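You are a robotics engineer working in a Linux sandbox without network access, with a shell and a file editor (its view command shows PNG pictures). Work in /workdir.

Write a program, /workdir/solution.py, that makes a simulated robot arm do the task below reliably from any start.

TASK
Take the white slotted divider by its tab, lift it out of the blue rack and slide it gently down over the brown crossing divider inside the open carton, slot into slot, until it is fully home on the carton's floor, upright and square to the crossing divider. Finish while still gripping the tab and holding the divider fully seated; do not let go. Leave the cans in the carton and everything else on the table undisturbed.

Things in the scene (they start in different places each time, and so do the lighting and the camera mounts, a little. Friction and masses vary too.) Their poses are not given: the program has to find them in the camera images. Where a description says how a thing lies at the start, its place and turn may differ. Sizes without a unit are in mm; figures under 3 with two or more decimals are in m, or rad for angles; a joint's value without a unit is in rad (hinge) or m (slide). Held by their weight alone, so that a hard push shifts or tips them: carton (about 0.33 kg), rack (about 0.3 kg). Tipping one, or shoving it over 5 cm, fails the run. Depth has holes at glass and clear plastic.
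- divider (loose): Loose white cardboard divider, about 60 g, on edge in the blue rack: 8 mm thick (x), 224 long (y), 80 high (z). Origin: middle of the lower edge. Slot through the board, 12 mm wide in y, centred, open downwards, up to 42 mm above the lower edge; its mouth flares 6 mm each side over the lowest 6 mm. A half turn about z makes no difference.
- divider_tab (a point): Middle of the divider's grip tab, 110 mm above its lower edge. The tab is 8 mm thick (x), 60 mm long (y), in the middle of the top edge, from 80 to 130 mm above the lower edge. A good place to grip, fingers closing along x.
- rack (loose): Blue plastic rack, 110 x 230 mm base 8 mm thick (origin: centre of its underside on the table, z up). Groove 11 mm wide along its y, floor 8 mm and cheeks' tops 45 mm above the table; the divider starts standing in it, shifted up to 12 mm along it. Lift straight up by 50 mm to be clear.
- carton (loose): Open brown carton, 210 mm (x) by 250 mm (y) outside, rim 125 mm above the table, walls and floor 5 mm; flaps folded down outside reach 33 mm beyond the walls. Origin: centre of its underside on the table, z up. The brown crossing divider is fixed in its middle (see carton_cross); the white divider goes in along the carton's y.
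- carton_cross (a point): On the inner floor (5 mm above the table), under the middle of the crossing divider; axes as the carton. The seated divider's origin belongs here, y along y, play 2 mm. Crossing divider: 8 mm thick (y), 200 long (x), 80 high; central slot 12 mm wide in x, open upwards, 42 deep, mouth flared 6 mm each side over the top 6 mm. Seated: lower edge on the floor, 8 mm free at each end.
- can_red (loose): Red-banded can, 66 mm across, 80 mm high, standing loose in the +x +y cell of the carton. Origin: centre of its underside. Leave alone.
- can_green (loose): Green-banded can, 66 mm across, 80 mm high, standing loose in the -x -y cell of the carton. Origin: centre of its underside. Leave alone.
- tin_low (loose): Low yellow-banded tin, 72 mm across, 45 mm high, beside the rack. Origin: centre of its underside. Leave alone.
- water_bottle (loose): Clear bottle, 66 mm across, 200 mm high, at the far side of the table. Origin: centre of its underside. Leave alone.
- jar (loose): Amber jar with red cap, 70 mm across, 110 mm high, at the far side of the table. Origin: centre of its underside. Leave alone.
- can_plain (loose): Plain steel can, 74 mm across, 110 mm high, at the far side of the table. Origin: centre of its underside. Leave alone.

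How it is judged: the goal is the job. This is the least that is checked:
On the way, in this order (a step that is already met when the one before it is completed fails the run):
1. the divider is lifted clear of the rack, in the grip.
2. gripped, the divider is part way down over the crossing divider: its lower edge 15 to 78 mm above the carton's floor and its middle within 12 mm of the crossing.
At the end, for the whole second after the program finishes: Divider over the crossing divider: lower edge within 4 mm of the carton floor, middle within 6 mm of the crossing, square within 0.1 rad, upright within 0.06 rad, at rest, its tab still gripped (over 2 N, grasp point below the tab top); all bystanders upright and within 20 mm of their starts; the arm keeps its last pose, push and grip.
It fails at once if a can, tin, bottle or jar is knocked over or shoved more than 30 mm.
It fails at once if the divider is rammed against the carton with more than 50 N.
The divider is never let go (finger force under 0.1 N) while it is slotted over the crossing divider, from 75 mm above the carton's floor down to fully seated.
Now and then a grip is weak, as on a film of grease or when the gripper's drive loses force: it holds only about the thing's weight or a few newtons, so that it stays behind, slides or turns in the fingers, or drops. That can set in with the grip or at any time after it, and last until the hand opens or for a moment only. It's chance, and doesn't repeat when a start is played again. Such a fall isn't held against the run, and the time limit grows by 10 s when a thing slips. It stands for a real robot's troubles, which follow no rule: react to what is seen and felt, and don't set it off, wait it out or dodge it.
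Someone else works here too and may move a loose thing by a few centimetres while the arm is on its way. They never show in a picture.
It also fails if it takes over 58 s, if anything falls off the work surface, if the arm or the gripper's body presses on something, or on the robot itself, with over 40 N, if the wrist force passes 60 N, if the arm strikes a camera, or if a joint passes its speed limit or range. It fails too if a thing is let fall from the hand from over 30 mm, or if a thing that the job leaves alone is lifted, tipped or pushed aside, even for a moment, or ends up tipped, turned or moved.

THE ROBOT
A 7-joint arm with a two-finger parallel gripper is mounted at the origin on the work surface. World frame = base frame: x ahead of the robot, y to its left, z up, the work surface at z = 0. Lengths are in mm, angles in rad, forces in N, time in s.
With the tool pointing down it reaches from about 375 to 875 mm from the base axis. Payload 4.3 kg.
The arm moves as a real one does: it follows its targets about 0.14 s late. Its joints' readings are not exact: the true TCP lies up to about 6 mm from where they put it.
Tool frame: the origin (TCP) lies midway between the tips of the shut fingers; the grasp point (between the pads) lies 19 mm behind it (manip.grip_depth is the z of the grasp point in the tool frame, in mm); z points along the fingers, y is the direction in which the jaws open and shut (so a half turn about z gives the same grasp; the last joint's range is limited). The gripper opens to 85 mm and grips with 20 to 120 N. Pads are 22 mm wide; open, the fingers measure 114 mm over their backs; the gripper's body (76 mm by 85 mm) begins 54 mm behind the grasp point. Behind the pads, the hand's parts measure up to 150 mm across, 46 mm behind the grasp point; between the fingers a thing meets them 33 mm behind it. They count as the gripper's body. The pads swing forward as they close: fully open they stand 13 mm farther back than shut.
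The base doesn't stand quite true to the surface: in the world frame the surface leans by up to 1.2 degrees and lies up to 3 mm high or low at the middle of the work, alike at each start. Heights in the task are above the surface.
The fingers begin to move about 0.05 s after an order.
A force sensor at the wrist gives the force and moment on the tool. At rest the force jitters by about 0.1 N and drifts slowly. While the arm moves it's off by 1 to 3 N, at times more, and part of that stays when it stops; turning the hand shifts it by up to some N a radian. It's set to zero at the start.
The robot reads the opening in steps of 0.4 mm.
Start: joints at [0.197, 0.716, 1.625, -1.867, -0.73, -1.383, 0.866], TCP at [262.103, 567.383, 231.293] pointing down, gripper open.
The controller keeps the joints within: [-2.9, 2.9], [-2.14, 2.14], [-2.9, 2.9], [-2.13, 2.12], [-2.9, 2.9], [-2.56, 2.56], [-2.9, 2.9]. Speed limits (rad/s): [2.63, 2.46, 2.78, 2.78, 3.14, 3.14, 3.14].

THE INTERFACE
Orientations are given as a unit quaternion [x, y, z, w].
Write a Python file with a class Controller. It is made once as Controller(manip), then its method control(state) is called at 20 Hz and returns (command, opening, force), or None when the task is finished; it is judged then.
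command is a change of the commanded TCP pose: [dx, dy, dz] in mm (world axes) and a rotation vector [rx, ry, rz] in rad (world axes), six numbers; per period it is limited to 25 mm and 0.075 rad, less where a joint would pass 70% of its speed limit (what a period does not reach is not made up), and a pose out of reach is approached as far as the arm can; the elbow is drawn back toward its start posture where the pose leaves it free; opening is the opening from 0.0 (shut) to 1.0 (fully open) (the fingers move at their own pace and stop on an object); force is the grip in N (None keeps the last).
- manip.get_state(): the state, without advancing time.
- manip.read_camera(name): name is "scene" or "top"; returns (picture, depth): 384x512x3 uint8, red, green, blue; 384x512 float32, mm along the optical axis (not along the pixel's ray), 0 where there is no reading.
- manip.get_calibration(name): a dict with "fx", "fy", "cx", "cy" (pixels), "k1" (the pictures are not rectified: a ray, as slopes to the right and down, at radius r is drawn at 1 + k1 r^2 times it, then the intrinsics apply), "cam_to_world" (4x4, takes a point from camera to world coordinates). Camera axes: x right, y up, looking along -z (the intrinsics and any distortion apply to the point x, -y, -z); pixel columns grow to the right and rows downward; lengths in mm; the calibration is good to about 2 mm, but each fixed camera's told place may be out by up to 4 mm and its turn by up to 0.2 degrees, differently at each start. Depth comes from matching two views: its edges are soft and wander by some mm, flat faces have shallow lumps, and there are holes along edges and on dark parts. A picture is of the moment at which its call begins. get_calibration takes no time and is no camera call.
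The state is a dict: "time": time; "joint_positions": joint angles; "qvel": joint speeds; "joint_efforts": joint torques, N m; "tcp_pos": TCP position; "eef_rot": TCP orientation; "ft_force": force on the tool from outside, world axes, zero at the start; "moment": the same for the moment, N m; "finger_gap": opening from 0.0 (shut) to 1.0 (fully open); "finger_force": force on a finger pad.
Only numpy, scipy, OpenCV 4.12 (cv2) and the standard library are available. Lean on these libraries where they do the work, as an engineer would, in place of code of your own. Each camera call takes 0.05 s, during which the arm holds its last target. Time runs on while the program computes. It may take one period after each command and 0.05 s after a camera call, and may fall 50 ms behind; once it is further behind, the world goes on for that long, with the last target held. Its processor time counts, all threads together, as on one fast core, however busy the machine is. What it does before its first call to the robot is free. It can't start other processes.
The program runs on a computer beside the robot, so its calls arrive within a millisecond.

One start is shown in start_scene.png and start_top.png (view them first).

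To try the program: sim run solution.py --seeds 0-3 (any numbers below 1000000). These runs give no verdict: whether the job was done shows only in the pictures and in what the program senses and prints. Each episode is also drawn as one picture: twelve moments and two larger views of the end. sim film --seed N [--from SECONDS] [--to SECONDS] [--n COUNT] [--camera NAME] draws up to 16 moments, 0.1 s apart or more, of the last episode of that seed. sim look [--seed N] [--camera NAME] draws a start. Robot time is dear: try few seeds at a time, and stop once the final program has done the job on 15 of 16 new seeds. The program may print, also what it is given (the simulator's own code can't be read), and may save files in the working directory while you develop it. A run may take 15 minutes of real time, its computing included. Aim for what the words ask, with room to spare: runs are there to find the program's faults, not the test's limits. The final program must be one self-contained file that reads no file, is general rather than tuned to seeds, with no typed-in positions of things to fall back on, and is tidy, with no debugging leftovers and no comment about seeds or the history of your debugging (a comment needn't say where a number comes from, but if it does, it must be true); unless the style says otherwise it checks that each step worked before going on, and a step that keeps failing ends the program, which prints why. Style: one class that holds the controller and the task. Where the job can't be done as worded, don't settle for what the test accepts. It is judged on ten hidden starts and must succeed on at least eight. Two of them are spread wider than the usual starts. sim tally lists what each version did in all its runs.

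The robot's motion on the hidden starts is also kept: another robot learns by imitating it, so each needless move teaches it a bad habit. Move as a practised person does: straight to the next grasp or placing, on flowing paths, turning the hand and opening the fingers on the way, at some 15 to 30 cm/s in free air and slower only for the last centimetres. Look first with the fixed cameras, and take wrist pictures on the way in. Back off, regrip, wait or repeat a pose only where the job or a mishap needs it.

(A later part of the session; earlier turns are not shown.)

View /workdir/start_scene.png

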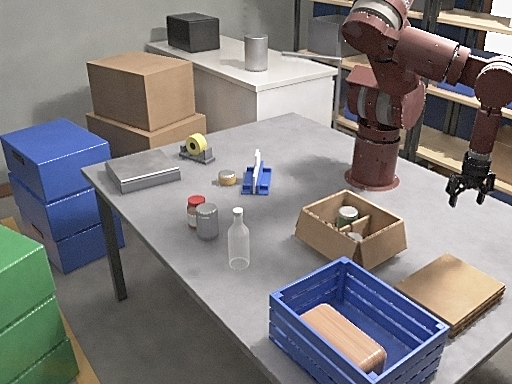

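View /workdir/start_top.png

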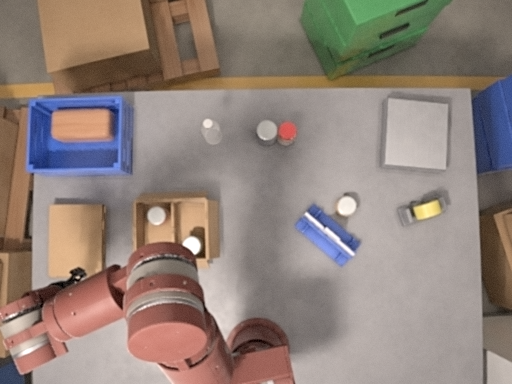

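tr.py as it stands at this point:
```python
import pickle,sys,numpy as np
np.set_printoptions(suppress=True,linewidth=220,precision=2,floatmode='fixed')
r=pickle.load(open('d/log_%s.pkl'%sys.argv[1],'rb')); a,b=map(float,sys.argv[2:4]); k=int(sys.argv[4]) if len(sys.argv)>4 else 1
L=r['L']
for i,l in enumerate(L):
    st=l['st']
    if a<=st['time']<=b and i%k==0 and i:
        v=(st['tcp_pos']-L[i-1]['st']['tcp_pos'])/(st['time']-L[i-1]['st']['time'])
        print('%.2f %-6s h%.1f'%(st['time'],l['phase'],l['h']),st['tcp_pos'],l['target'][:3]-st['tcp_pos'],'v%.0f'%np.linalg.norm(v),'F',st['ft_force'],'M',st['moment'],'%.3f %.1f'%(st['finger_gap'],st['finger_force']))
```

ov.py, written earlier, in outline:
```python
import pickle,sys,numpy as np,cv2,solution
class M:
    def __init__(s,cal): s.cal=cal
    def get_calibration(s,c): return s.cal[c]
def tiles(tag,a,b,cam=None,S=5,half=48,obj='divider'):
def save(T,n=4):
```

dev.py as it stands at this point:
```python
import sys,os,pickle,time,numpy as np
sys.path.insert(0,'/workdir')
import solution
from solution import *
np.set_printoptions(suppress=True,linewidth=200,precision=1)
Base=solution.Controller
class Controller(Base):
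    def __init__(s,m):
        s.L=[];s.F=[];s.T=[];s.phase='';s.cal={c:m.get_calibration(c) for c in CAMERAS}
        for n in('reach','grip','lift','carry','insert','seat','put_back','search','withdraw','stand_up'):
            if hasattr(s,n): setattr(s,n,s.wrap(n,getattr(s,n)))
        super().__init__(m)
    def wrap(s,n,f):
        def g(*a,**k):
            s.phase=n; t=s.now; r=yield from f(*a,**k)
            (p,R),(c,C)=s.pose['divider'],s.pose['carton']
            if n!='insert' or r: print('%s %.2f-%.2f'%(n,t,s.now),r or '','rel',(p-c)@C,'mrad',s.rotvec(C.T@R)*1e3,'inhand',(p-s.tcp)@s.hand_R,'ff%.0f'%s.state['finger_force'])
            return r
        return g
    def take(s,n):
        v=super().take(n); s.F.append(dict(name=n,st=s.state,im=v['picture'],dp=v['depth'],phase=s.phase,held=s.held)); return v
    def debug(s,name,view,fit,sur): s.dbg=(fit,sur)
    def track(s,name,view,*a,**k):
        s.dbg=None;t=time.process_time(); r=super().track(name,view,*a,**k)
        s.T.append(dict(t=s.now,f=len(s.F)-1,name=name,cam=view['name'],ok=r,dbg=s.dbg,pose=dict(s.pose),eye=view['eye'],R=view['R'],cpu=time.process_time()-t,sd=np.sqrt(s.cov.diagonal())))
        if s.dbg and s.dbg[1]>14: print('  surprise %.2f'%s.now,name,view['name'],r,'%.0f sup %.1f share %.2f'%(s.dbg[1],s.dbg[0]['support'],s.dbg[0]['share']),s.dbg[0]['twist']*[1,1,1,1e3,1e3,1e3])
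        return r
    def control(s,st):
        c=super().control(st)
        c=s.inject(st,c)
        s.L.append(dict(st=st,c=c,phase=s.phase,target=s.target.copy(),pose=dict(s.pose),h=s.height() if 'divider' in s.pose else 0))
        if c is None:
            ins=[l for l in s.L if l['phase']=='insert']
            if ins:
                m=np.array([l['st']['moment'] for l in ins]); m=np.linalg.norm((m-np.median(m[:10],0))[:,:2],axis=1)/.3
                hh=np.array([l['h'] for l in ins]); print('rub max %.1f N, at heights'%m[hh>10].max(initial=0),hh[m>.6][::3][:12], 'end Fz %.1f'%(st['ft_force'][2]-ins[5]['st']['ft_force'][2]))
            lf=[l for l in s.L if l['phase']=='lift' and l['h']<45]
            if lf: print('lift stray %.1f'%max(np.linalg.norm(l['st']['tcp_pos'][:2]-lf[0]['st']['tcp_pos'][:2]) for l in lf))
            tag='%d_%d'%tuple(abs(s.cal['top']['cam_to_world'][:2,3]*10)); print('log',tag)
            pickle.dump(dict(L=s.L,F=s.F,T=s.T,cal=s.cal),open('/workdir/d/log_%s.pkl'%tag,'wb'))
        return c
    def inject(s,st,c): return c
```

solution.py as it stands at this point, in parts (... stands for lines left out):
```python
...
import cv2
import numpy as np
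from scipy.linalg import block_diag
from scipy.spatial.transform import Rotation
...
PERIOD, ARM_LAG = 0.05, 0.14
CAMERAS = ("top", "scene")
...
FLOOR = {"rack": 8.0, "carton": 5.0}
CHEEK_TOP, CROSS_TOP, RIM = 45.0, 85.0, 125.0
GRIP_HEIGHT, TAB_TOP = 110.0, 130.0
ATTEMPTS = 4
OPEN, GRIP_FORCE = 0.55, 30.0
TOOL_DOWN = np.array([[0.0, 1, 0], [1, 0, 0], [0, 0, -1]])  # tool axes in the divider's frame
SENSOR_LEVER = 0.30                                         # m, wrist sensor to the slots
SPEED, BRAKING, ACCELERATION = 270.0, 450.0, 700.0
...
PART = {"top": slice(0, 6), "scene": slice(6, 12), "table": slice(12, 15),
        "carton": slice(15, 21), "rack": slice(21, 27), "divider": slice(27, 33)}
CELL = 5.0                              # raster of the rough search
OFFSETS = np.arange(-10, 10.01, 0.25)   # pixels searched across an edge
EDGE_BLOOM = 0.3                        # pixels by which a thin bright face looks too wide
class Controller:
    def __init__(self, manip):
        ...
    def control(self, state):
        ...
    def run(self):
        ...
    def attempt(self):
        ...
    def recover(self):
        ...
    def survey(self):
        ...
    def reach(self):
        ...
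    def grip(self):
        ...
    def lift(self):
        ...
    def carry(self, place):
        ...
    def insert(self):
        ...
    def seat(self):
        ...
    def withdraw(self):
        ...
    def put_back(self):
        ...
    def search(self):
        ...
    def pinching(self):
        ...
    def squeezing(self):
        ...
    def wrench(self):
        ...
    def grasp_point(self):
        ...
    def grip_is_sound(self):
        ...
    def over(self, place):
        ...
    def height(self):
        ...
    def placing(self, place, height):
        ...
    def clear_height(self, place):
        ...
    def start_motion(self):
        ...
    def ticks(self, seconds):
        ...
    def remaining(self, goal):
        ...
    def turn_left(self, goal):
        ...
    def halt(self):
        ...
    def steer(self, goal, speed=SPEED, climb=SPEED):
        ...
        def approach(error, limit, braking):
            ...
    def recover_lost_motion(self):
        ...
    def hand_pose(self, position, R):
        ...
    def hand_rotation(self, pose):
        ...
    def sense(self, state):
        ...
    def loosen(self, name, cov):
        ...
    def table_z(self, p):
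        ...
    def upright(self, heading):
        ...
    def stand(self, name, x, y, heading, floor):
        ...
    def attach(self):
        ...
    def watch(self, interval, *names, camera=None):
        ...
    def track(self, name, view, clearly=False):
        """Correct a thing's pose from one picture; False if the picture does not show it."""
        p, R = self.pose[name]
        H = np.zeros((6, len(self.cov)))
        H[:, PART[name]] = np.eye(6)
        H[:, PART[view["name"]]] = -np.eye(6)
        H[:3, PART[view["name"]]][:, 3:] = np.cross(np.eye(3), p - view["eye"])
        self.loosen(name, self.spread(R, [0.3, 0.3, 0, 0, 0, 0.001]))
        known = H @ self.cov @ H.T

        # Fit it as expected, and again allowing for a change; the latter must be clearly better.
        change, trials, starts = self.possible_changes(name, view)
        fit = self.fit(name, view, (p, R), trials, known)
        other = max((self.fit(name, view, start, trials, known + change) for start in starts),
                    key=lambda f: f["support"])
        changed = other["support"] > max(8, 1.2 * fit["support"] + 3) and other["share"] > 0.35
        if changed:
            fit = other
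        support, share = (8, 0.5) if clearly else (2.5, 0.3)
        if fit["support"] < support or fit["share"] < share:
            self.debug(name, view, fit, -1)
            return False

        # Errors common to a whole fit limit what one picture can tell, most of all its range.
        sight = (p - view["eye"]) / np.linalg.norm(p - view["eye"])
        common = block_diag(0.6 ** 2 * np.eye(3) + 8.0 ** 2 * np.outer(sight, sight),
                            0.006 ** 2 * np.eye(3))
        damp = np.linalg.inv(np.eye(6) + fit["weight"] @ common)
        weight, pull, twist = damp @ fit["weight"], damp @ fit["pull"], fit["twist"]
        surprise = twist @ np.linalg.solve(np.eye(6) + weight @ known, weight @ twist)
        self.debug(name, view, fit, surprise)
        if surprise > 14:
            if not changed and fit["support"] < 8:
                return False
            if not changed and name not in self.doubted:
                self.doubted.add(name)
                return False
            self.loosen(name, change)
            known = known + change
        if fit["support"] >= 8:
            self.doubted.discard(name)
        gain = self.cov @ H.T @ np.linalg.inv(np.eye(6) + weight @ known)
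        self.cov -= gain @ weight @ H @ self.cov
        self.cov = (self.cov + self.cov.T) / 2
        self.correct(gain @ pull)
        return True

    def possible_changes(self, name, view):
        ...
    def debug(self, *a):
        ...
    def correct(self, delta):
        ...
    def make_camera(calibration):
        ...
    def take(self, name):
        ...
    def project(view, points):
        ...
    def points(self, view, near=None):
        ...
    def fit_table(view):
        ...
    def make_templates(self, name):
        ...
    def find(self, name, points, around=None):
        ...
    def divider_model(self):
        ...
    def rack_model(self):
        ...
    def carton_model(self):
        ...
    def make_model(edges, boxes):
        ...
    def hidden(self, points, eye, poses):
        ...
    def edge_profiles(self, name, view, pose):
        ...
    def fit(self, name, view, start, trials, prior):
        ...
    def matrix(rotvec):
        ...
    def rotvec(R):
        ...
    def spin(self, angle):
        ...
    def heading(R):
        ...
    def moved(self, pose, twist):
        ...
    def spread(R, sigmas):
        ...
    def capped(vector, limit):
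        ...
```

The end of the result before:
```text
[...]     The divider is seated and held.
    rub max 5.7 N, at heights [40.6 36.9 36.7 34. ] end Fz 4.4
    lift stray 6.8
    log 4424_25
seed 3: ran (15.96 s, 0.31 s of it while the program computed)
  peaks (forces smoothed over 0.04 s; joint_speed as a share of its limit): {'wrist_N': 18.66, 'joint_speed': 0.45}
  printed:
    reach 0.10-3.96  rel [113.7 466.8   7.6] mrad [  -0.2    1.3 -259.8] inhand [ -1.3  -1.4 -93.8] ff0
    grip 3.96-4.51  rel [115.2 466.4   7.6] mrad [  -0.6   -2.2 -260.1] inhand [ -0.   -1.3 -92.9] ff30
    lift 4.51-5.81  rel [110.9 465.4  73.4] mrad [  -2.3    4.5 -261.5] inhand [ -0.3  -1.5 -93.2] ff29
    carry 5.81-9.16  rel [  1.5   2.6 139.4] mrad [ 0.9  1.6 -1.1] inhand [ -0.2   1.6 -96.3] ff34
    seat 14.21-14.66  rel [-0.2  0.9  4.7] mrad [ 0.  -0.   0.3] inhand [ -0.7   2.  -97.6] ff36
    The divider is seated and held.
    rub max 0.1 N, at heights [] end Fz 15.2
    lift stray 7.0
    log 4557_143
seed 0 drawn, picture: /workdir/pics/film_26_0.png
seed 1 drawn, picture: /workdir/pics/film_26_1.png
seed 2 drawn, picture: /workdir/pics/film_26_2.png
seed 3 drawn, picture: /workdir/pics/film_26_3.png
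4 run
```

```bash
cd /workdir; python3 tr.py 4424_25 9 13.6 2; python3 - <<'E'
import pickle,numpy as np
from ov import *
np.set_printoptions(suppress=True,linewidth=200,precision=1,floatmode='fixed')
for tag in ('4424_25','4328_153','4557_143'):
  r=pickle.load(open('d/log_%s.pkl'%tag,'rb')); c=solution.Controller(M(r['cal'])); print(tag)
  for t in r['T']:
    F=r['F'][t['f']]
    if F['held'] and t['name']=='divider' and t['dbg']:
        c.sense(F['st']); p,R=t['pose']['divider']; f,s=t['dbg']; cp,C=t['pose']['carton']
        print('%.2f %-5s %d s%.1f sup%.0f %.2f'%(t['t'],t['cam'],t['ok'],s,f['support'],f['share']),'inhand',(p-c.tcp)@c.hand_R,'tw',f['twist'][:3]@R,f['twist'][3:]@R*1e3,'rel',(p-cp)@C,'carton',cp)
save(tiles('4424_25',9.6,12.5)[:12])
E
```

View /workdir/z.png

```text
9.05 carry  h158.9 [522.77  94.37 250.04] [-15.13  43.59  -2.94] v258 F [ 0.13 -0.97 -0.14] M [-0.01 -0.02 -0.00] 0.088 29.3
9.20 carry  h158.4 [513.18 127.35 249.84] [-12.32  28.83  -3.94] v189 F [ 0.85  0.87 -2.07] M [0.03 0.00 0.01] 0.088 29.3
9.30 carry  h158.1 [507.94 143.10 249.65] [-13.21  27.82  -6.14] v166 F [ 0.76 -0.56 -0.57] M [-0.01 -0.01  0.00] 0.088 29.3
9.40 carry  h156.9 [502.05 159.30 248.44] [-12.55  23.15  -7.58] v174 F [0.31 0.41 0.18] M [ 0.00 -0.01 -0.00] 0.088 29.3
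9.55 carry  h153.5 [493.19 178.51 245.27] [-7.95 12.94 -6.87] v113 F [ 0.63  0.27 -1.11] M [ 0.02  0.00 -0.00] 0.088 29.3
9.70 carry  h150.1 [487.25 187.75 241.69] [-5.24 10.08 -5.50] v57 F [ 0.56 -0.70 -0.45] M [-0.02  0.00 -0.00] 0.088 29.3
9.85 carry  h146.7 [483.90 194.77 238.69] [-4.08  7.21 -4.40] v54 F [ 0.20 -0.07 -0.71] M [-0.00  0.01 -0.01] 0.088 29.3
10.00 carry  h144.1 [480.95 201.15 236.17] [-2.22  3.70 -3.03] v42 F [-0.32  0.16 -0.09] M [ 0.02 -0.01 -0.00] 0.088 29.3
10.15 carry  h142.5 [479.22 203.92 234.33] [-1.11  2.40 -2.06] v18 F [-0.01 -0.17 -0.87] M [ 0.00  0.01 -0.00] 0.088 29.3
10.30 insert h141.4 [478.63 205.72 233.24] [-1.30  1.55 -6.86] v14 F [ 0.30 -0.35 -0.84] M [-0.00  0.01 -0.00] 0.088 29.3
10.45 insert h137.9 [478.52 207.47 229.90] [ -1.67   0.20 -11.03] v31 F [ 0.09  0.10 -0.37] M [ 0.01 -0.01 -0.00] 0.088 29.3
10.55 insert h133.0 [477.68 207.41 224.87] [ -1.01   0.34 -13.49] v57 F [ 0.24  0.17 -0.58] M [-0.02  0.02 -0.00] 0.088 29.3
10.70 insert h123.3 [476.42 207.22 215.22] [  0.17   0.49 -11.26] v61 F [ 0.42  0.73 -0.69] M [-0.02  0.01  0.01] 0.088 29.3
10.85 insert h115.1 [476.57 208.03 206.87] [ 0.10 -0.40 -9.70] v56 F [-0.04 -0.27 -0.47] M [ 0.00 -0.02  0.01] 0.088 29.3
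10.95 insert h110.3 [476.49 207.75 201.99] [  0.16  -0.24 -10.95] v48 F [ 0.13 -0.39 -0.28] M [-0.01 -0.00 -0.01] 0.088 29.3
11.10 insert h103.1 [476.74 207.54 194.77] [-0.13 -0.14 -9.16] v45 F [-0.56 -0.04 -0.51] M [-0.01  0.00  0.00] 0.088 29.3
11.25 insert h96.8 [476.74 207.78 188.27] [-0.11 -0.40 -7.55] v44 F [-0.34  0.04 -0.70] M [ 0.00 -0.02  0.01] 0.088 29.3
11.35 insert h93.1 [476.63 207.48 184.56] [ 0.07 -0.09 -8.34] v36 F [-0.40 -0.35 -0.81] M [-0.02 -0.00 -0.00] 0.088 29.3
11.50 insert h87.7 [476.75 207.58 179.17] [ 0.00 -0.17 -7.45] v34 F [-0.15 -0.14 -0.80] M [-0.00  0.00 -0.00] 0.088 29.3
11.60 insert h84.3 [476.83 207.79 175.81] [-0.05 -0.37 -8.59] v35 F [-0.13 -0.03 -0.57] M [ 0.01 -0.00 -0.00] 0.088 29.3
11.75 insert h77.9 [477.06 207.43 169.48] [-0.27 -0.01 -6.76] v44 F [ 0.45  0.23 -0.32] M [-0.00 -0.02  0.01] 0.088 29.3
11.85 insert h74.4 [476.64 207.17 165.96] [ 0.15  0.25 -7.74] v34 F [ 0.27 -0.62 -0.18] M [-0.02  0.00  0.01] 0.088 29.3
11.95 insert h70.8 [476.93 208.04 162.39] [-0.14 -0.62 -8.67] v38 F [0.22 0.07 0.46] M [ 0.01 -0.01  0.00] 0.088 29.3
12.10 insert h65.0 [476.81 207.18 156.51] [-0.02  0.24 -7.29] v37 F [ 0.03 -0.04 -0.85] M [-0.02 -0.00 -0.00] 0.088 29.3
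12.20 insert h61.5 [476.74 207.64 153.08] [ 0.06 -0.23 -8.36] v36 F [ 0.29 -0.39 -0.28] M [ 0.00 -0.01  0.00] 0.088 29.3
12.35 insert h55.4 [477.03 207.61 147.02] [-0.23 -0.20 -6.79] v42 F [ 0.23 -0.01 -0.38] M [ 0.00 -0.02 -0.00] 0.088 29.3
12.45 insert h51.9 [476.63 207.28 143.53] [ 0.16  0.14 -7.80] v34 F [ 0.11 -0.23 -0.39] M [-0.03  0.00 -0.01] 0.088 29.3
12.55 insert h48.1 [476.94 208.08 139.90] [-0.14 -0.66 -8.68] v39 F [ 0.22 -0.39 -0.66] M [ 0.01 -0.01  0.00] 0.088 29.3
12.70 insert h42.2 [476.78 207.13 133.96] [ 0.02  0.29 -7.24] v37 F [ 0.12 -0.71 -0.07] M [-0.01 -0.01 -0.00] 0.088 29.3
12.80 insert h38.9 [476.86 207.75 130.68] [-0.03 -0.24 -0.19] v35 F [ 0.43  1.11 -0.13] M [ 0.16 -0.06  0.00] 0.088 29.4
12.95 insert h37.0 [475.93 206.87 128.91] [1.07 0.91 0.87] v11 F [2.87 3.46 3.47] M [ 1.06 -0.74 -0.00] 0.088 29.9
13.05 insert h36.9 [475.34 207.07 128.74] [2.06 1.12 1.04] v7 F [5.00 2.83 3.86] M [ 0.77 -1.34 -0.01] 0.088 30.2
13.15 insert h36.7 [475.17 207.12 128.70] [2.81 1.44 1.08] v1 F [5.65 2.35 4.36] M [ 0.72 -1.48 -0.01] 0.088 30.4
13.30 insert h37.2 [476.15 207.76 129.19] [ 2.35  1.14 -1.66] v12 F [ 0.16  0.84 -0.41] M [ 0.16 -0.10 -0.01] 0.088 29.4
13.40 insert h37.6 [477.25 208.54 129.57] [ 1.50  0.52 -6.54] v14 F [ 0.21 -0.18 -0.35] M [-0.00 -0.01 -0.01] 0.088 29.3
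13.55 insert h34.0 [477.20 207.99 125.90] [ 1.68  1.23 -5.83] v33 F [-0.03  1.66  0.40] M [ 0.46 -0.07  0.00] 0.088 29.5
4424_25
6.55 scene 1 s0.2 sup14 0.81 inhand [ -0.8  -0.2 -92.4] tw [-1.4  0.1  0.4] [ 0.6 -0.1  0.7] rel [ 139.3 -376.3   17.2] carton [477.0 205.7   0.5]
6.80 scene 1 s0.3 sup15 0.83 inhand [ -0.9   0.0 -92.7] tw [-0.4  0.5 -0.7] [ 0.1  0.4 -0.1] rel [ 135.1 -379.0   24.4] carton [477.0 205.6   0.5]
7.05 scene 1 s0.0 sup17 0.80 inhand [ -0.9   0.1 -92.7] tw [ 0.1  0.1 -0.1] [-0.0  0.2  1.4] rel [ 142.7 -377.0   39.1] carton [477.0 205.6   0.5]
7.30 scene 1 s0.2 sup22 0.81 inhand [ -0.8  -0.1 -92.7] tw [ 0.0 -0.3 -0.1] [ 1.9  3.5 -2.0] rel [ 139.5 -377.9   59.9] carton [477.1 205.5   0.5]
7.65 top   0 s-1.0 sup0 0.00 inhand [ -0.8  -0.1 -92.7] tw [0.0 0.0 0.0] [0.0 0.0 0.0] rel [ 141.2 -373.1  114.0] carton [477.1 205.5   0.5]
8.00 scene 1 s0.9 sup21 0.75 inhand [  0.0  -1.2 -92.7] tw [ 1.0 -0.9  0.1] [-0.4  0.2 -5.1] rel [ 140.0 -326.8  144.7] carton [476.7 205.0   0.2]
8.35 top   0 s-1.0 sup2 0.52 inhand [  0.0  -1.3 -92.7] tw [-0.2 -2.0 -0.2] [0.6 0.2 0.4] rel [ 131.8 -243.5  156.5] carton [476.7 205.0   0.2]
8.70 scene 1 s1.0 sup24 0.80 inhand [  0.5  -2.8 -92.0] tw [ 0.6 -1.2  1.0] [-0.2  2.6 -2.3] rel [ 110.3 -166.4  160.0] carton [476.5 204.6   0.0]
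9.05 top   1 s0.1 sup5 0.65 inhand [  0.6  -3.4 -92.1] tw [ 0.4 -0.6 -0.1] [ 0.4 -3.8  0.4] rel [ 74.8 -94.5 159.0] carton [476.3 204.4  -0.0]
9.40 scene 1 s1.0 sup24 0.78 inhand [  1.2  -5.0 -92.2] tw [ 1.0 -1.4  0.0] [-1.4  1.2  1.0] rel [ 37.5 -39.1 156.9] carton [476.0 204.0  -0.3]
9.55 top   0 s-1.0 sup3 0.28 inhand [  1.2  -4.9 -92.2] tw [-0.2  0.0  0.0] [-0.4 -0.1  0.2] rel [ 23.5 -22.9 153.6] carton [476.0 203.9  -0.3]
9.70 scene 1 s0.3 sup23 0.72 inhand [  0.9  -4.9 -92.0] tw [-0.3  0.0  0.1] [-0.7  3.0 -4.4] rel [ 14.9 -15.7 150.2] carton [475.9 203.8  -0.4]
9.85 top   1 s0.2 sup5 0.41 inhand [  0.7  -5.8 -92.5] tw [ 0.0 -1.3 -0.6] [ 1.0 -1.3  0.8] rel [  9.7 -10.7 146.7] carton [475.9 203.7  -0.4]
10.00 scene 1 s0.2 sup23 0.72 inhand [  0.4  -5.8 -92.6] tw [-0.4 -0.1 -0.4] [ 0.2  2.9 -3.5] rel [  4.8  -5.1 144.2] carton [475.7 203.4  -0.6]
10.15 top   1 s0.1 sup6 0.53 inhand [  0.5  -5.2 -92.3] tw [0.2 0.7 0.3] [-0.3 -0.9 -0.1] rel [  2.7  -2.5 142.6] carton [475.6 203.5  -0.6]
10.35 scene 1 s0.2 sup25 0.78 inhand [  0.5  -5.2 -92.6] tw [ 0.1  0.2 -0.4] [ 0.2  0.9 -1.3] rel [  1.5  -0.2 140.8] carton [475.4 203.4  -0.7]
10.55 top   1 s0.1 sup6 0.57 inhand [  0.3  -4.9 -92.5] tw [-0.2  0.6  0.1] [-0.5 -0.1  0.1] rel [  0.5   0.8 133.0] carton [475.5 203.5  -0.7]
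10.75 scene 1 s0.2 sup25 0.77 inhand [ -0.1  -5.1 -92.5] tw [-0.5 -0.2 -0.0] [-0.6  2.0 -1.7] rel [ -1.5   0.1 120.8] carton [475.3 203.3  -0.8]
10.95 top   1 s0.1 sup6 0.60 inhand [ -0.1  -4.8 -92.4] tw [0.1 0.5 0.0] [ 0.0 -0.4  0.3] rel [ -1.0   0.9 110.4] carton [475.2 203.3  -0.9]
11.15 scene 1 s0.1 sup21 0.72 inhand [ -0.4  -5.0 -92.4] tw [-0.3 -0.4  0.1] [1.4 1.0 0.2] rel [ -0.7   0.6 101.2] carton [475.0 203.1  -1.0]
11.35 top   1 s0.0 sup8 0.69 inhand [ -0.5  -5.0 -92.4] tw [-0.2 -0.1 -0.1] [ 0.3 -0.8 -0.4] rel [-0.7  0.5 93.1] carton [474.9 203.2  -1.0]
11.65 scene 1 s0.0 sup21 0.78 inhand [ -0.6  -5.1 -92.5] tw [-0.1 -0.1 -0.1] [-0.7  0.8  0.7] rel [-0.4  1.0 82.3] carton [474.9 203.2  -1.0]
11.95 scene 1 s0.1 sup19 0.75 inhand [ -0.5  -5.2 -92.5] tw [ 0.1 -0.2 -0.1] [-0.3  1.4  1.5] rel [-0.4  0.9 70.9] carton [474.9 203.1  -1.0]
12.25 scene 1 s0.1 sup20 0.88 inhand [ -0.7  -5.2 -92.5] tw [-0.3  0.1 -0.1] [-2.2  0.9  0.9] rel [-0.4  0.9 59.7] carton [474.9 203.1  -1.1]
12.55 scene 1 s0.1 sup17 0.85 inhand [ -0.8  -5.1 -92.7] tw [-0.0  0.2 -0.4] [ 0.7  0.5 -0.5] rel [-0.4  1.2 48.2] carton [474.9 203.1  -1.1]
12.85 scene 1 s0.1 sup16 0.84 inhand [ -0.9  -4.9 -92.9] tw [-0.3  0.3 -0.3] [2.5 0.7 0.7] rel [-0.8  0.8 37.6] carton [474.9 203.1  -1.1]
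13.15 scene 1 s0.1 sup17 0.87 inhand [ -1.0  -4.8 -92.9] tw [-0.0  0.1 -0.2] [1.4 0.3 2.0] rel [-2.0 -0.3 36.8] carton [474.9 203.1  -1.1]
13.45 scene 1 s0.0 sup16 0.86 inhand [ -1.0  -4.9 -92.9] tw [-0.0 -0.2  0.1] [0.5 0.8 0.5] rel [-0.3  2.0 37.2] carton [474.8 203.1  -1.1]
13.75 scene 1 s0.4 sup14 0.87 inhand [ -1.1  -5.1 -92.7] tw [-0.1 -0.4  0.6] [ 0.1  0.2 -2.1] rel [ 0.2  2.0 27.1] carton [474.9 203.1  -1.1]
15.45 top   1 s0.6 sup6 0.56 inhand [ -1.8  -6.4 -93.3] tw [-0.7 -1.7 -0.7] [ 0.9 -0.9 -0.5] rel [0.7 1.3 5.5] carton [474.9 203.2  -1.1]
15.55 scene 1 s0.0 sup11 0.82 inhand [ -1.8  -6.4 -93.4] tw [ 0.1  0.0 -0.1] [-0.0 -0.0  0.9] rel [0.7 1.3 5.4] carton [474.8 203.1  -1.1]
15.65 top   1 s0.1 sup6 0.57 inhand [ -1.9  -6.8 -93.6] tw [-0.1 -0.6 -0.2] [0.4 0.0 0.2] rel [0.6 0.8 5.3] carton [474.8 203.3  -1.1]
15.75 scene 1 s0.0 sup11 0.82 inhand [ -2.0  -6.8 -93.6] tw [ 0.0  0.0 -0.1] [-0.1 -0.2  0.9] rel [0.6 0.8 5.2] carton [474.8 203.2  -1.1]
4328_153
4.75 scene 1 s0.2 sup17 0.75 inhand [ -1.0  -0.3 -91.3] tw [-1.7  0.3  0.1] [-0.4  1.9 -1.7] rel [180.1 486.8  15.6] carton [ 562.2 -216.1   -4.5]
5.00 scene 1 s0.9 sup17 0.77 inhand [ -1.1   0.5 -91.4] tw [-0.2  1.2 -0.0] [-1.9  1.3  4.4] rel [183.0 487.8  26.0] carton [ 562.4 -215.8   -4.5]
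5.25 scene 1 s0.6 sup20 0.80 inhand [ -0.8   0.0 -91.3] tw [ 0.5 -0.7  0.0] [-0.6 -1.4 -2.9] rel [182.1 484.6  39.2] carton [ 562.3 -215.9   -4.5]
5.60 top   0 s-1.0 sup0 0.00 inhand [ -0.8  -0.1 -91.3] tw [0.0 0.0 0.0] [0.0 0.0 0.0] rel [180.7 486.5  77.0] carton [ 562.3 -216.1   -4.6]
5.95 scene 1 s1.7 sup30 0.84 inhand [  0.5  -1.2 -91.5] tw [ 1.0 -1.9 -1.1] [-0.2 -3.0 -5.3] rel [183.7 472.5 124.5] carton [ 562.1 -216.2   -4.5]
6.30 top   0 s-1.0 sup2 0.84 inhand [  0.6  -1.2 -91.5] tw [-0.3  0.7  0.0] [-0.3 -0.3 -0.5] rel [186.4 408.7 148.6] carton [ 562.2 -216.3   -4.5]
6.65 scene 1 s0.7 sup33 0.89 inhand [  1.3  -0.8 -92.3] tw [ 0.5  0.3 -1.1] [0.2 2.5 1.6] rel [177.3 329.7 154.4] carton [ 562.1 -216.2   -4.4]
7.00 top   1 s0.1 sup5 0.69 inhand [  1.7  -0.1 -92.1] tw [0.4 1.0 0.1] [-0.4  0.2  0.0] rel [158.6 251.8 156.6] carton [ 562.2 -216.3   -4.4]
7.35 scene 1 s0.7 sup30 0.81 inhand [  2.0  -0.3 -93.0] tw [ 0.4 -0.2 -1.3] [0.1 0.4 1.0] rel [130.3 173.7 156.6] carton [ 562.0 -216.2   -4.3]
7.70 top   0 s-1.0 sup1 0.55 inhand [  2.1  -0.4 -92.9] tw [ 0.1  0.7 -0.1] [-0.2  0.0 -0.2] rel [ 88.5 102.6 156.5] carton [ 562.1 -216.3   -4.3]
8.05 scene 1 s0.4 sup30 0.84 inhand [  2.2  -0.0 -93.4] tw [ 0.1  0.3 -0.7] [3.2 0.9 1.4] rel [ 44.7  44.0 156.7] carton [ 562.2 -216.2   -4.2]
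8.25 top   0 s-1.0 sup0 0.00 inhand [  2.3  -0.1 -93.4] tw [0.0 0.0 0.0] [0.0 0.0 0.0] rel [ 26.6  24.2 152.7] carton [ 562.2 -216.1   -4.2]
8.40 scene 1 s0.1 sup29 0.83 inhand [  2.3   0.1 -93.5] tw [-0.2  0.1 -0.3] [ 0.5 -0.2  1.6] rel [ 18.0  17.8 149.0] carton [ 562.4 -216.0   -4.1]
8.55 top   0 s-1.0 sup0 0.00 inhand [  2.3   0.0 -93.4] tw [0.0 0.0 0.0] [0.0 0.0 0.0] rel [ 11.9  12.0 146.3] carton [ 562.4 -216.1   -4.1]
8.70 scene 1 s0.2 sup30 0.84 inhand [  2.3   0.2 -93.5] tw [-0.3  0.1 -0.3] [2.4 1.2 0.7] rel [  6.5   7.2 143.6] carton [ 562.5 -216.1   -4.1]
8.85 top   0 s-1.0 sup0 0.00 inhand [  2.3   0.1 -93.5] tw [0.0 0.0 0.0] [0.0 0.0 0.0] rel [  3.6   4.2 142.1] carton [ 562.4 -216.2   -4.1]
9.05 scene 1 s0.1 sup30 0.84 inhand [  2.3   0.3 -93.6] tw [-0.0  0.1 -0.3] [ 1.6 -0.0  0.9] rel [  1.8   1.7 140.7] carton [ 562.6 -216.1   -4.0]
9.25 top   0 s-1.0 sup0 0.00 inhand [  2.3   0.2 -93.6] tw [0.0 0.0 0.0] [0.0 0.0 0.0] rel [  0.3   1.8 136.4] carton [ 562.6 -216.2   -4.1]
9.45 scene 1 s0.2 sup26 0.73 inhand [  2.6   0.6 -93.8] tw [ 0.2  0.3 -0.4] [ 2.0 -0.6 -0.6] rel [ -3.0  -0.4 125.0] carton [ 562.8 -216.1   -4.0]
9.65 top   0 s-1.0 sup0 0.00 inhand [  2.6   0.5 -93.8] tw [0.0 0.0 0.0] [0.0 0.0 0.0] rel [ -0.7   1.7 113.0] carton [ 562.7 -216.1   -4.0]
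9.85 scene 1 s0.4 sup25 0.77 inhand [  2.2   0.9 -93.9] tw [-0.6  0.4 -0.2] [2.4 0.1 1.2] rel [ -0.7   2.4 102.6] carton [ 562.8 -216.1   -4.0]
10.05 top   0 s-1.0 sup0 0.00 inhand [  2.2   0.8 -93.9] tw [0.0 0.0 0.0] [0.0 0.0 0.0] rel [-0.4  1.9 94.5] carton [ 562.8 -216.2   -4.0]
10.35 scene 1 s0.1 sup26 0.84 inhand [  1.9   0.8 -93.8] tw [-0.5 -0.0  0.1] [ 1.7  0.5 -2.0] rel [ 0.0  1.5 83.6] carton [ 562.8 -216.2   -4.0]
10.65 scene 1 s0.0 sup24 0.83 inhand [  2.0   1.0 -93.8] tw [ 0.1  0.3 -0.1] [-0.4 -0.1  0.3] rel [ 0.2  1.4 72.2] carton [ 562.9 -216.2   -4.0]
10.95 scene 1 s0.1 sup22 0.84 inhand [  1.8   1.1 -93.7] tw [-0.3  0.2  0.3] [ 0.1  0.8 -0.4] rel [-0.1  1.4 61.1] carton [ 562.9 -216.2   -4.0]
11.25 scene 1 s0.1 sup16 0.77 inhand [  1.9   1.5 -93.7] tw [0.0 0.5 0.1] [-0.4 -0.1  0.9] rel [ 0.0  1.5 49.9] carton [ 562.9 -216.1   -4.0]
11.55 scene 1 s0.1 sup17 0.82 inhand [  1.9   1.6 -93.6] tw [-0.1  0.2  0.2] [-0.7  0.1 -0.3] rel [-0.1  1.4 38.7] carton [ 562.9 -216.1   -4.0]
11.85 scene 1 s0.1 sup16 0.79 inhand [  1.9   1.8 -93.5] tw [-0.1  0.3  0.1] [ 0.0 -0.4 -0.0] rel [-0.5  1.3 30.1] carton [ 562.9 -216.1   -3.9]
12.15 scene 1 s0.1 sup17 0.87 inhand [  1.8   2.0 -93.5] tw [-0.1  0.3  0.1] [ 0.9  0.1 -0.2] rel [-0.2  0.3 27.2] carton [ 562.9 -216.1   -3.9]
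14.55 top   0 s-1.0 sup0 0.00 inhand [  1.8   1.9 -93.5] tw [0.0 0.0 0.0] [0.0 0.0 0.0] rel [-0.1 -0.4  4.1] carton [ 562.9 -216.2   -3.9]
14.65 scene 1 s0.0 sup14 0.83 inhand [  1.9   2.1 -93.4] tw [-0.0  0.1  0.2] [0.8 0.2 0.6] rel [-0.1 -0.2  4.1] carton [ 563.0 -216.0   -3.9]
14.75 top   0 s-1.0 sup0 0.00 inhand [  1.8   2.0 -93.3] tw [0.0 0.0 0.0] [0.0 0.0 0.0] rel [-0.2 -0.3  4.2] carton [ 563.0 -216.1   -3.9]
14.85 scene 1 s0.1 sup14 0.82 inhand [  2.1   2.0 -93.2] tw [ 0.3 -0.2  0.2] [-0.1  0.3  2.1] rel [-0.0 -0.4  4.2] carton [ 563.1 -215.9   -3.8]
4557_143
4.96 scene 1 s0.0 sup20 0.79 inhand [  0.0  -1.3 -92.9] tw [-0.0 -0.0 -0.2] [-0.2 -0.5 -1.9] rel [110.6 465.9  16.3] carton [ 388.8 -302.3   -1.4]
5.21 scene 1 s0.1 sup19 0.77 inhand [  0.1  -1.1 -93.0] tw [ 0.1  0.2 -0.4] [ 1.4 -1.0  0.3] rel [108.2 462.9  23.9] carton [ 388.8 -302.3   -1.5]
5.46 scene 1 s0.1 sup22 0.78 inhand [  0.0  -0.9 -93.2] tw [-0.1  0.2 -0.4] [ 1.5 -0.4 -0.3] rel [115.2 467.3  38.1] carton [ 388.7 -302.4   -1.5]
5.71 scene 1 s0.3 sup27 0.79 inhand [ -0.3  -1.5 -93.2] tw [-0.8 -1.1 -0.4] [ 0.8  4.6 -0.8] rel [111.7 465.4  58.6] carton [ 388.7 -302.7   -1.6]
6.06 top   1 s0.6 sup8 0.88 inhand [  0.6  -1.9 -93.2] tw [ 1.2 -0.5 -0.0] [ 0.3 -1.0  0.9] rel [115.5 462.6 111.8] carton [ 388.6 -302.9   -1.7]
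6.41 scene 1 s0.5 sup27 0.77 inhand [ -0.4  -1.6 -93.1] tw [-1.8 -0.4 -0.7] [ 0.3  3.0 -3.0] rel [125.0 419.1 143.1] carton [ 388.7 -302.9   -1.7]
6.76 top   1 s0.4 sup5 0.64 inhand [  0.7  -0.9 -92.8] tw [1.3 1.0 0.2] [-0.2 -3.8 -0.1] rel [134.5 341.6 153.7] carton [ 388.5 -303.1   -1.9]
7.11 scene 1 s1.2 sup29 0.83 inhand [ -0.3   0.0 -92.9] tw [-1.8  0.7 -0.7] [ 1.1  1.8 -2.5] rel [128.3 261.8 156.1] carton [ 388.6 -303.3   -1.9]
7.46 top   0 s-1.0 sup2 0.90 inhand [ -0.3  -0.2 -92.8] tw [-0.5  0.1 -0.1] [-0.1 -0.4 -0.5] rel [110.2 182.6 157.6] carton [ 388.6 -303.5   -1.9]
7.81 scene 1 s0.4 sup27 0.82 inhand [ -0.6   0.0 -93.3] tw [-0.8 -0.2 -1.2] [ 2.5  3.2 -2.7] rel [ 78.9 107.7 157.9] carton [ 388.7 -303.5   -1.8]
8.16 top   0 s-1.0 sup0 0.00 inhand [ -0.5   0.0 -93.2] tw [0.0 0.0 0.0] [0.0 0.0 0.0] rel [ 41.2  47.0 158.1] carton [ 388.7 -303.7   -1.7]
8.31 scene 1 s0.9 sup28 0.86 inhand [ -1.1   0.5 -93.8] tw [-1.0  0.4 -1.2] [ 1.5  3.6 -1.4] rel [ 29.4  28.8 156.4] carton [ 388.8 -303.7   -1.5]
8.46 top   0 s-1.0 sup0 0.00 inhand [ -1.0   0.5 -93.7] tw [0.0 0.0 0.0] [-0.0  0.0 -0.0] rel [ 20.0  20.8 150.7] carton [ 388.9 -303.9   -1.5]
8.61 scene 1 s13.2 sup27 0.85 inhand [ -0.3   1.2 -95.5] tw [ 0.8  0.8 -4.0] [ 2.0  3.1 -2.7] rel [ 12.5  16.0 143.8] carton [ 388.8 -304.1   -1.2]
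8.76 top   0 s-1.0 sup0 0.00 inhand [ -0.3   1.1 -95.5] tw [0.0 0.0 0.0] [-0.0  0.0 -0.0] rel [  8.1   9.7 142.1] carton [ 388.8 -304.3   -1.2]
8.91 scene 1 s4.6 sup28 0.87 inhand [ -0.2   1.7 -96.3] tw [ 0.0  0.5 -2.2] [ 0.1  2.6 -1.7] rel [  5.0   6.2 140.3] carton [ 388.9 -304.3   -1.1]
9.06 top   0 s-1.0 sup0 0.34 inhand [ -0.2   1.6 -96.3] tw [-0.5 -0.9 -0.2] [ 0.3 -0.1  0.3] rel [  2.6   3.8 139.7] carton [ 388.8 -304.4   -1.1]
9.26 scene 1 s3.1 sup28 0.84 inhand [ -0.3   1.9 -96.9] tw [-0.4  0.2 -1.9] [-1.3  2.4 -3.0] rel [  0.8   1.9 138.5] carton [ 388.9 -304.4   -1.0]
9.46 top   0 s-1.0 sup0 0.00 inhand [ -0.3   1.8 -96.9] tw [0.0 0.0 0.0] [-0.0  0.0 -0.0] rel [  0.4   0.9 132.6] carton [ 389.0 -304.5   -1.0]
9.66 scene 1 s0.6 sup27 0.84 inhand [ -0.1   1.7 -97.2] tw [ 0.0 -0.4 -0.8] [ 0.4  1.7 -1.2] rel [ -2.4   0.2 119.4] carton [ 389.0 -304.3   -1.0]
9.86 top   0 s-1.0 sup0 0.00 inhand [ -0.1   1.6 -97.2] tw [0.0 0.1 0.0] [-0.0  0.0 -0.0] rel [ -1.4   0.5 108.7] carton [ 389.1 -304.4   -1.0]
10.06 scene 1 s0.1 sup25 0.86 inhand [ -0.1   1.7 -97.3] tw [-0.2 -0.2 -0.4] [ 0.2  1.6 -0.1] rel [-0.7  1.1 99.4] carton [ 389.1 -304.2   -0.9]
10.26 top   0 s-1.0 sup0 0.09 inhand [ -0.1   1.6 -97.4] tw [0.6 1.2 0.3] [-0.3  0.2 -0.3] rel [-0.5  0.9 91.6] carton [ 389.2 -304.3   -1.0]
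10.56 scene 1 s0.1 sup24 0.83 inhand [ -0.5   1.6 -97.5] tw [-0.4  0.0 -0.3] [1.2 1.6 0.7] rel [-0.3  0.7 80.9] carton [ 389.2 -304.3   -1.0]
10.86 scene 1 s0.2 sup21 0.84 inhand [ -0.3   1.7 -97.7] tw [ 0.2  0.0 -0.4] [-0.9  1.0 -0.5] rel [-0.0  0.8 69.2] carton [ 389.2 -304.3   -1.0]
11.16 scene 1 s0.0 sup19 0.84 inhand [ -0.5   1.6 -97.7] tw [-0.2  0.0 -0.1] [-0.6  1.0 -0.2] rel [-0.0  0.7 58.0] carton [ 389.1 -304.4   -1.0]
11.46 scene 1 s0.1 sup17 0.86 inhand [ -0.6   1.8 -97.6] tw [-0.3  0.2  0.1] [-0.1  0.4  0.5] rel [-0.1  0.8 46.8] carton [ 389.2 -304.4   -1.0]
11.76 scene 1 s0.0 sup16 0.88 inhand [ -0.7   1.8 -97.6] tw [-0.0 -0.1  0.0] [-0.0  0.3  0.5] rel [-0.0  0.7 35.5] carton [ 389.2 -304.4   -1.0]
12.06 scene 1 s0.1 sup14 0.89 inhand [ -0.7   1.9 -97.7] tw [-0.1  0.2 -0.2] [-1.0  0.3 -1.1] rel [ 0.0  0.8 24.2] carton [ 389.2 -304.4   -1.0]
14.26 top   0 s-1.0 sup0 0.00 inhand [ -0.7   1.8 -97.7] tw [-0.0 -0.0 -0.0] [ 0.0 -0.0  0.0] rel [-0.2  1.0  4.7] carton [ 389.2 -304.5   -1.0]
14.36 scene 1 s0.0 sup11 0.83 inhand [ -0.7   2.0 -97.7] tw [-0.1  0.1  0.1] [-0.3 -0.2  0.1] rel [-0.2  0.9  4.6] carton [ 389.2 -304.2   -1.0]
14.46 top   0 s-1.0 sup0 0.06 inhand [ -0.7   1.9 -97.7] tw [0.3 0.6 0.2] [-0.1  0.1 -0.1] rel [-0.2  1.0  4.6] carton [ 389.2 -304.4   -1.0]
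14.56 scene 1 s0.1 sup12 0.86 inhand [ -0.7   2.0 -97.6] tw [-0.2  0.1  0.2] [ 0.2 -0.4  0.2] rel [-0.3  0.9  4.7] carton [ 389.3 -304.1   -1.0]
```

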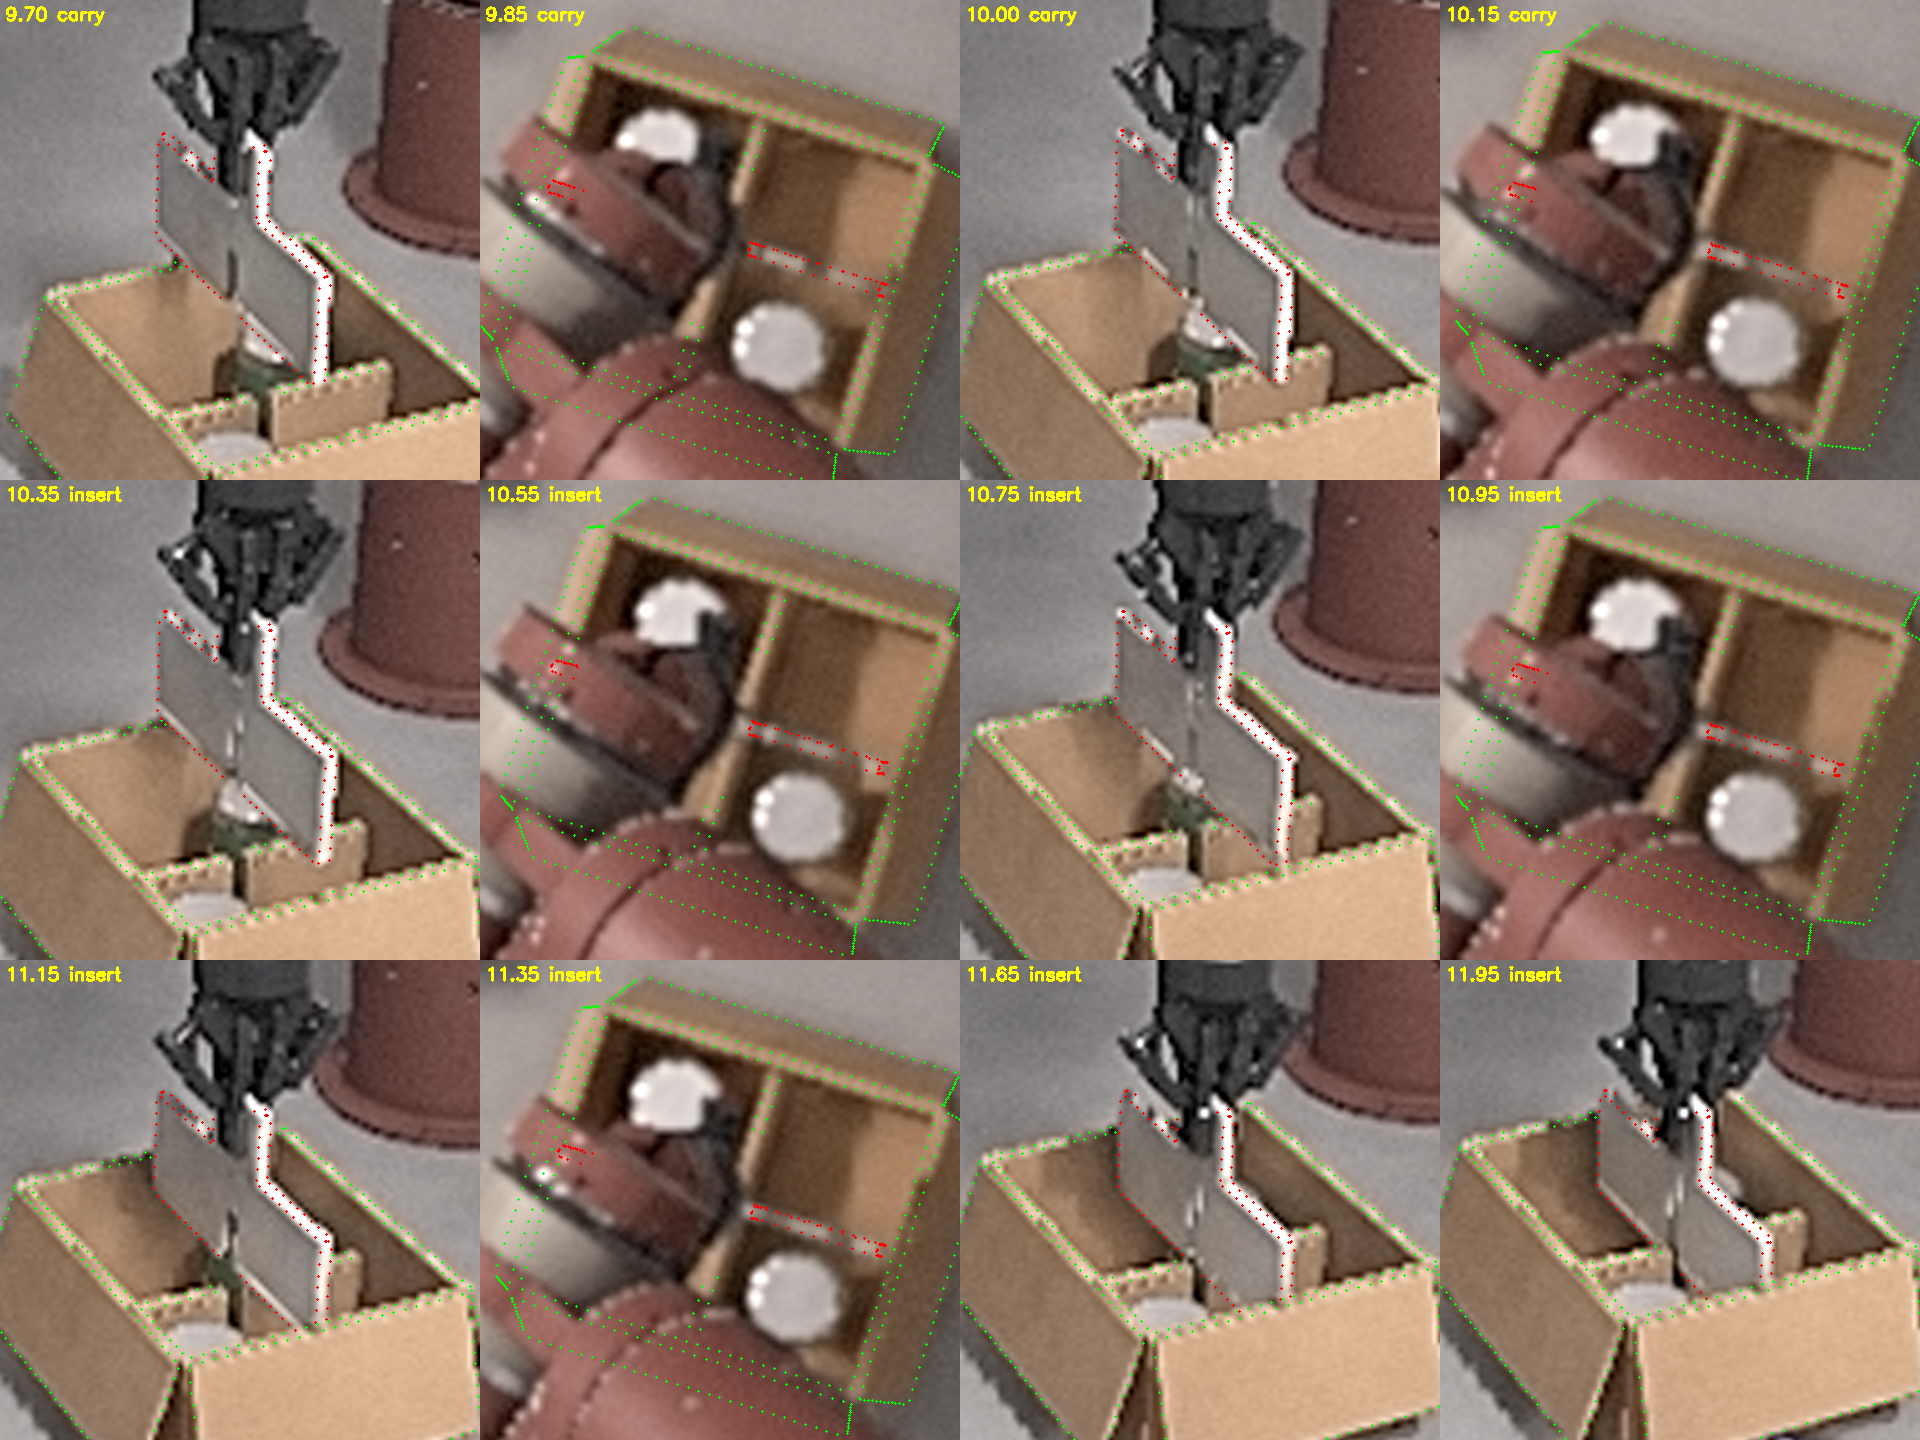

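```bash
cd /workdir; python3 tr.py 4557_143 8.1 8.9 1 | cut -c1-14,70-; python3 - <<'E'
s=open('solution.py').read()
s=s.replace("if surprise > 14:","if surprise > 8:")
open('solution.py','w').write(s)
s=open('dev.py').read()
s=s.replace("s.dbg[1]>14","s.dbg[1]>8")
s=s.replace("            tag=","""            w=[(round(float(l['st']['time']),2),round(float(l['st']['finger_force']),1)) for l in s.L if l['phase'] in('lift','carry','insert','seat') and l['st']['finger_force']<25]
            if w: print('weak',len(w),w[:4],w[-1])
            tag=""")
s=s.replace("if n!='insert' or r:","if n not in('insert','grip','lift') or r:")
open('dev.py','w').write(s)
E
sim run dev.py --seeds 4-11 | grep -v "drawn\|printed" | sed 's/peaks.*limit)://'
```

```text
8.11 carry  h1182 F [ 0.30 -0.26  0.05] M [-0.00 -0.00  0.00] 0.088 29.4
8.16 carry  h1185 F [-0.66 -0.49 -0.81] M [-0.03 -0.00 -0.01] 0.088 29.4
8.26 carry  h1163 F [-1.94  0.24 -0.59] M [-0.06  0.04  0.00] 0.088 29.4
8.31 carry  h1114 F [-0.36 -0.31 -0.09] M [-0.05 -0.01 -0.00] 0.088 29.4
8.41 carry  h196 F [-0.20 -1.04 -0.53] M [-0.03 -0.01  0.00] 0.088 29.4
8.46 carry  h188 F [-0.09  0.04 -0.67] M [-0.01  0.01  0.00] 0.093 8.8
8.56 carry  h179 F [ 0.37 -0.06 -1.30] M [-0.02  0.01 -0.00] 0.088 33.5
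8.61 carry  h1F [-0.02  0.08 -1.08] M [-0.02 -0.00 -0.00] 0.088 33.5
8.71 carry  h1F [-0.00 -0.00 -1.18] M [-0.03  0.01  0.00] 0.088 33.5
8.76 carry  h1F [-0.26  0.23 -0.99] M [-0.02  0.00  0.00] 0.088 33.5
8.86 carry  h1F [-0.24 -0.08 -1.23] M [-0.02 -0.01  0.00] 0.088 33.5
seed 4: ran (17.97 s, 0.33 s of it while the program computed)
   {'wrist_N': 22.72, 'joint_speed': 0.24}
    reach 0.10-6.03  rel [ 192.3 -391.9    7.8] mrad [  0.3  -0.7 -29.9] inhand [ -0.2   0.  -93.7] ff0
    carry 7.72-10.93  rel [  1.3  -2.  140.6] mrad [ 0.6 -1.7 -1. ] inhand [ -1.7  -3.8 -91.1] ff29
    seat 16.23-16.68  rel [0.2 1.6 4.7] mrad [ 4.5  1.8 -3.2] inhand [ -3.6  -4.2 -90.9] ff33
    The divider is seated and held.
    rub max 0.1 N, at heights [] end Fz 22.9
    lift stray 2.7
    log 4334_281
seed 5: ran (16.2 s, 0.3 s of it while the program computed)
   {'wrist_N': 10.86, 'joint_speed': 0.29}
    reach 0.12-4.10  rel [  7.6 428.9   7.9] mrad [  -0.1    1.9 -448. ] inhand [ -0.    0.  -93.7] ff0
    carry 5.85-8.95  rel [  1.    2.7 141. ] mrad [ 2.6 -0.7 -1.3] inhand [ -0.6   1.1 -92.3] ff29
    seat 14.45-14.90  rel [-0.9 -0.9  4.7] mrad [ 0.  -1.6 -0. ] inhand [ -2.3   1.3 -92.5] ff29
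    The divider is seated and held.
    rub max 2.2 N, at heights [39.5] end Fz 0.2
    lift stray 3.7
    log 4416_27
seed 6: ran (18.3 s, 0.3 s of it while the program computed)
   {'wrist_N': 16.04, 'joint_speed': 0.23}
    reach 0.10-5.95  rel [ -33.  -484.7    8.2] mrad [  0.1   0.  -72.2] inhand [  0.9  -0.  -94.1] ff0
    carry 7.70-11.10  rel [  0.7  -1.7 140.8] mrad [ 1.1 -0.8 -1.2] inhand [ -0.7  -2.8 -95.1] ff29
    seat 16.55-17.00  rel [-0.3  1.5  3.9] mrad [-1.1 -1.5  0.9] inhand [ -1.9  -2.1 -95.1] ff31
    The divider is seated and held.
    rub max 0.1 N, at heights [3.9] end Fz 14.5
    lift stray 3.5
    log 4697_292
seed 7: ran (15.4 s, 0.3 s of it while the program computed)
   {'wrist_N': 5.78, 'joint_speed': 0.34}
    reach 0.10-4.00  rel [ 17.7 383.1   7.7] mrad [ -0.5   1.7 642.4] inhand [  0.   -0.1 -93.6] ff0
    carry 5.75-8.50  rel [  1.2   2.1 141.9] mrad [-1.3  2.  -3.4] inhand [ -3.5  -1.8 -91.8] ff29
    seat 13.65-14.10  rel [0.4 1.1 4.2] mrad [ 0.4 -2.2 -2.2] inhand [ -6.6  -0.6 -92.3] ff30
    The divider is seated and held.
    rub max 0.1 N, at heights [] end Fz 5.4
    lift stray 2.9
    log 4300_235
seed 8: ran (17.42 s, 0.28 s of it while the program computed)
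   {'wrist_N': 22.76, 'joint_speed': 0.27}
    reach 0.11-5.17  rel [  52.9 -390.4    8. ] mrad [   1.6    6.9 -393. ] inhand [ -0.4  -0.  -93.7] ff0
    carry 6.88-9.78  rel [  1.6  -1.7 141.5] mrad [ 1.1 -1.  -0.5] inhand [  0.5  -5.6 -93.7] ff29
    seat 15.68-16.12  rel [-0.6  0.3  4. ] mrad [ 1.4  0.  -0.3] inhand [ -0.3  -4.9 -93.5] ff33
    The divider is seated and held.
    rub max 2.8 N, at heights [70.5 52.5] end Fz 23.2
    lift stray 3.5
    log 4637_52
seed 9: ran (16.47 s, 0.28 s of it while the program computed)
   {'wrist_N': 8.54, 'joint_speed': 0.32}
    reach 0.11-3.62  rel [189.4 540.    7.8] mrad [-0.2  4.6 29.5] inhand [ -0.3   0.2 -93.7] ff0
    carry 5.38-9.03  rel [  2.9   1.1 142.9] mrad [ 2.1  0.1 -3.9] inhand [  0.5   1.3 -94.4] ff29
    seat 14.72-15.18  rel [-0.7 -0.2  4.4] mrad [-0.4  1.6  0.9] inhand [ -0.4   3.8 -94.3] ff30
    The divider is seated and held.
    rub max 3.2 N, at heights [39.3 33.5 20.1] end Fz 9.2
    lift stray 4.1
    log 4408_164
seed 10: ran (17.71 s, 0.26 s of it while the program computed)
   {'wrist_N': 5.9, 'joint_speed': 0.28}
    reach 0.11-5.81  rel [ 144.9 -424.5    8.2] mrad [ -0.6   2.2 190.2] inhand [  0.   -0.2 -93.7] ff0
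    carry 7.51-10.66  rel [  1.3  -1.5 141.2] mrad [-0.7  1.1 -1.2] inhand [ -1.1  -4.9 -92.2] ff29
    seat 15.96-16.41  rel [-1.   1.4  4.2] mrad [ 0.2  1.5 -0.8] inhand [ -3.   -5.  -91.8] ff30
    The divider is seated and held.
    rub max 0.1 N, at heights [] end Fz 5.8
    lift stray 3.4
    log 4684_232
seed 11: ran (18.67 s, 0.28 s of it while the program computed)
   {'wrist_N': 6.84, 'joint_speed': 0.4}
    reach 0.11-5.22  rel [  -5.9 -344.4    8. ] mrad [ -0.2  -5.6 -32.2] inhand [ -1.3  -0.5 -93.5] ff0
    carry 6.97-9.72  rel [  0.4  -2.5 140.9] mrad [-0.2  0.7  1.2] inhand [ -1.9  -5.5 -94.8] ff23
    seat 16.93-17.38  rel [-1.   0.5  0.4] mrad [3.3 0.  0.8] inhand [ -3.2  -5.3 -93. ] ff23
    The divider is seated and held.
    rub max 0.2 N, at heights [3.7] end Fz 1.5
    lift stray 7.2
    weak 195 [(6.17, 23.2), (6.22, 22.8), (6.33, 22.7), (6.38, 22.7)] (17.38, 22.6)
    log 4398_228
8 run
```

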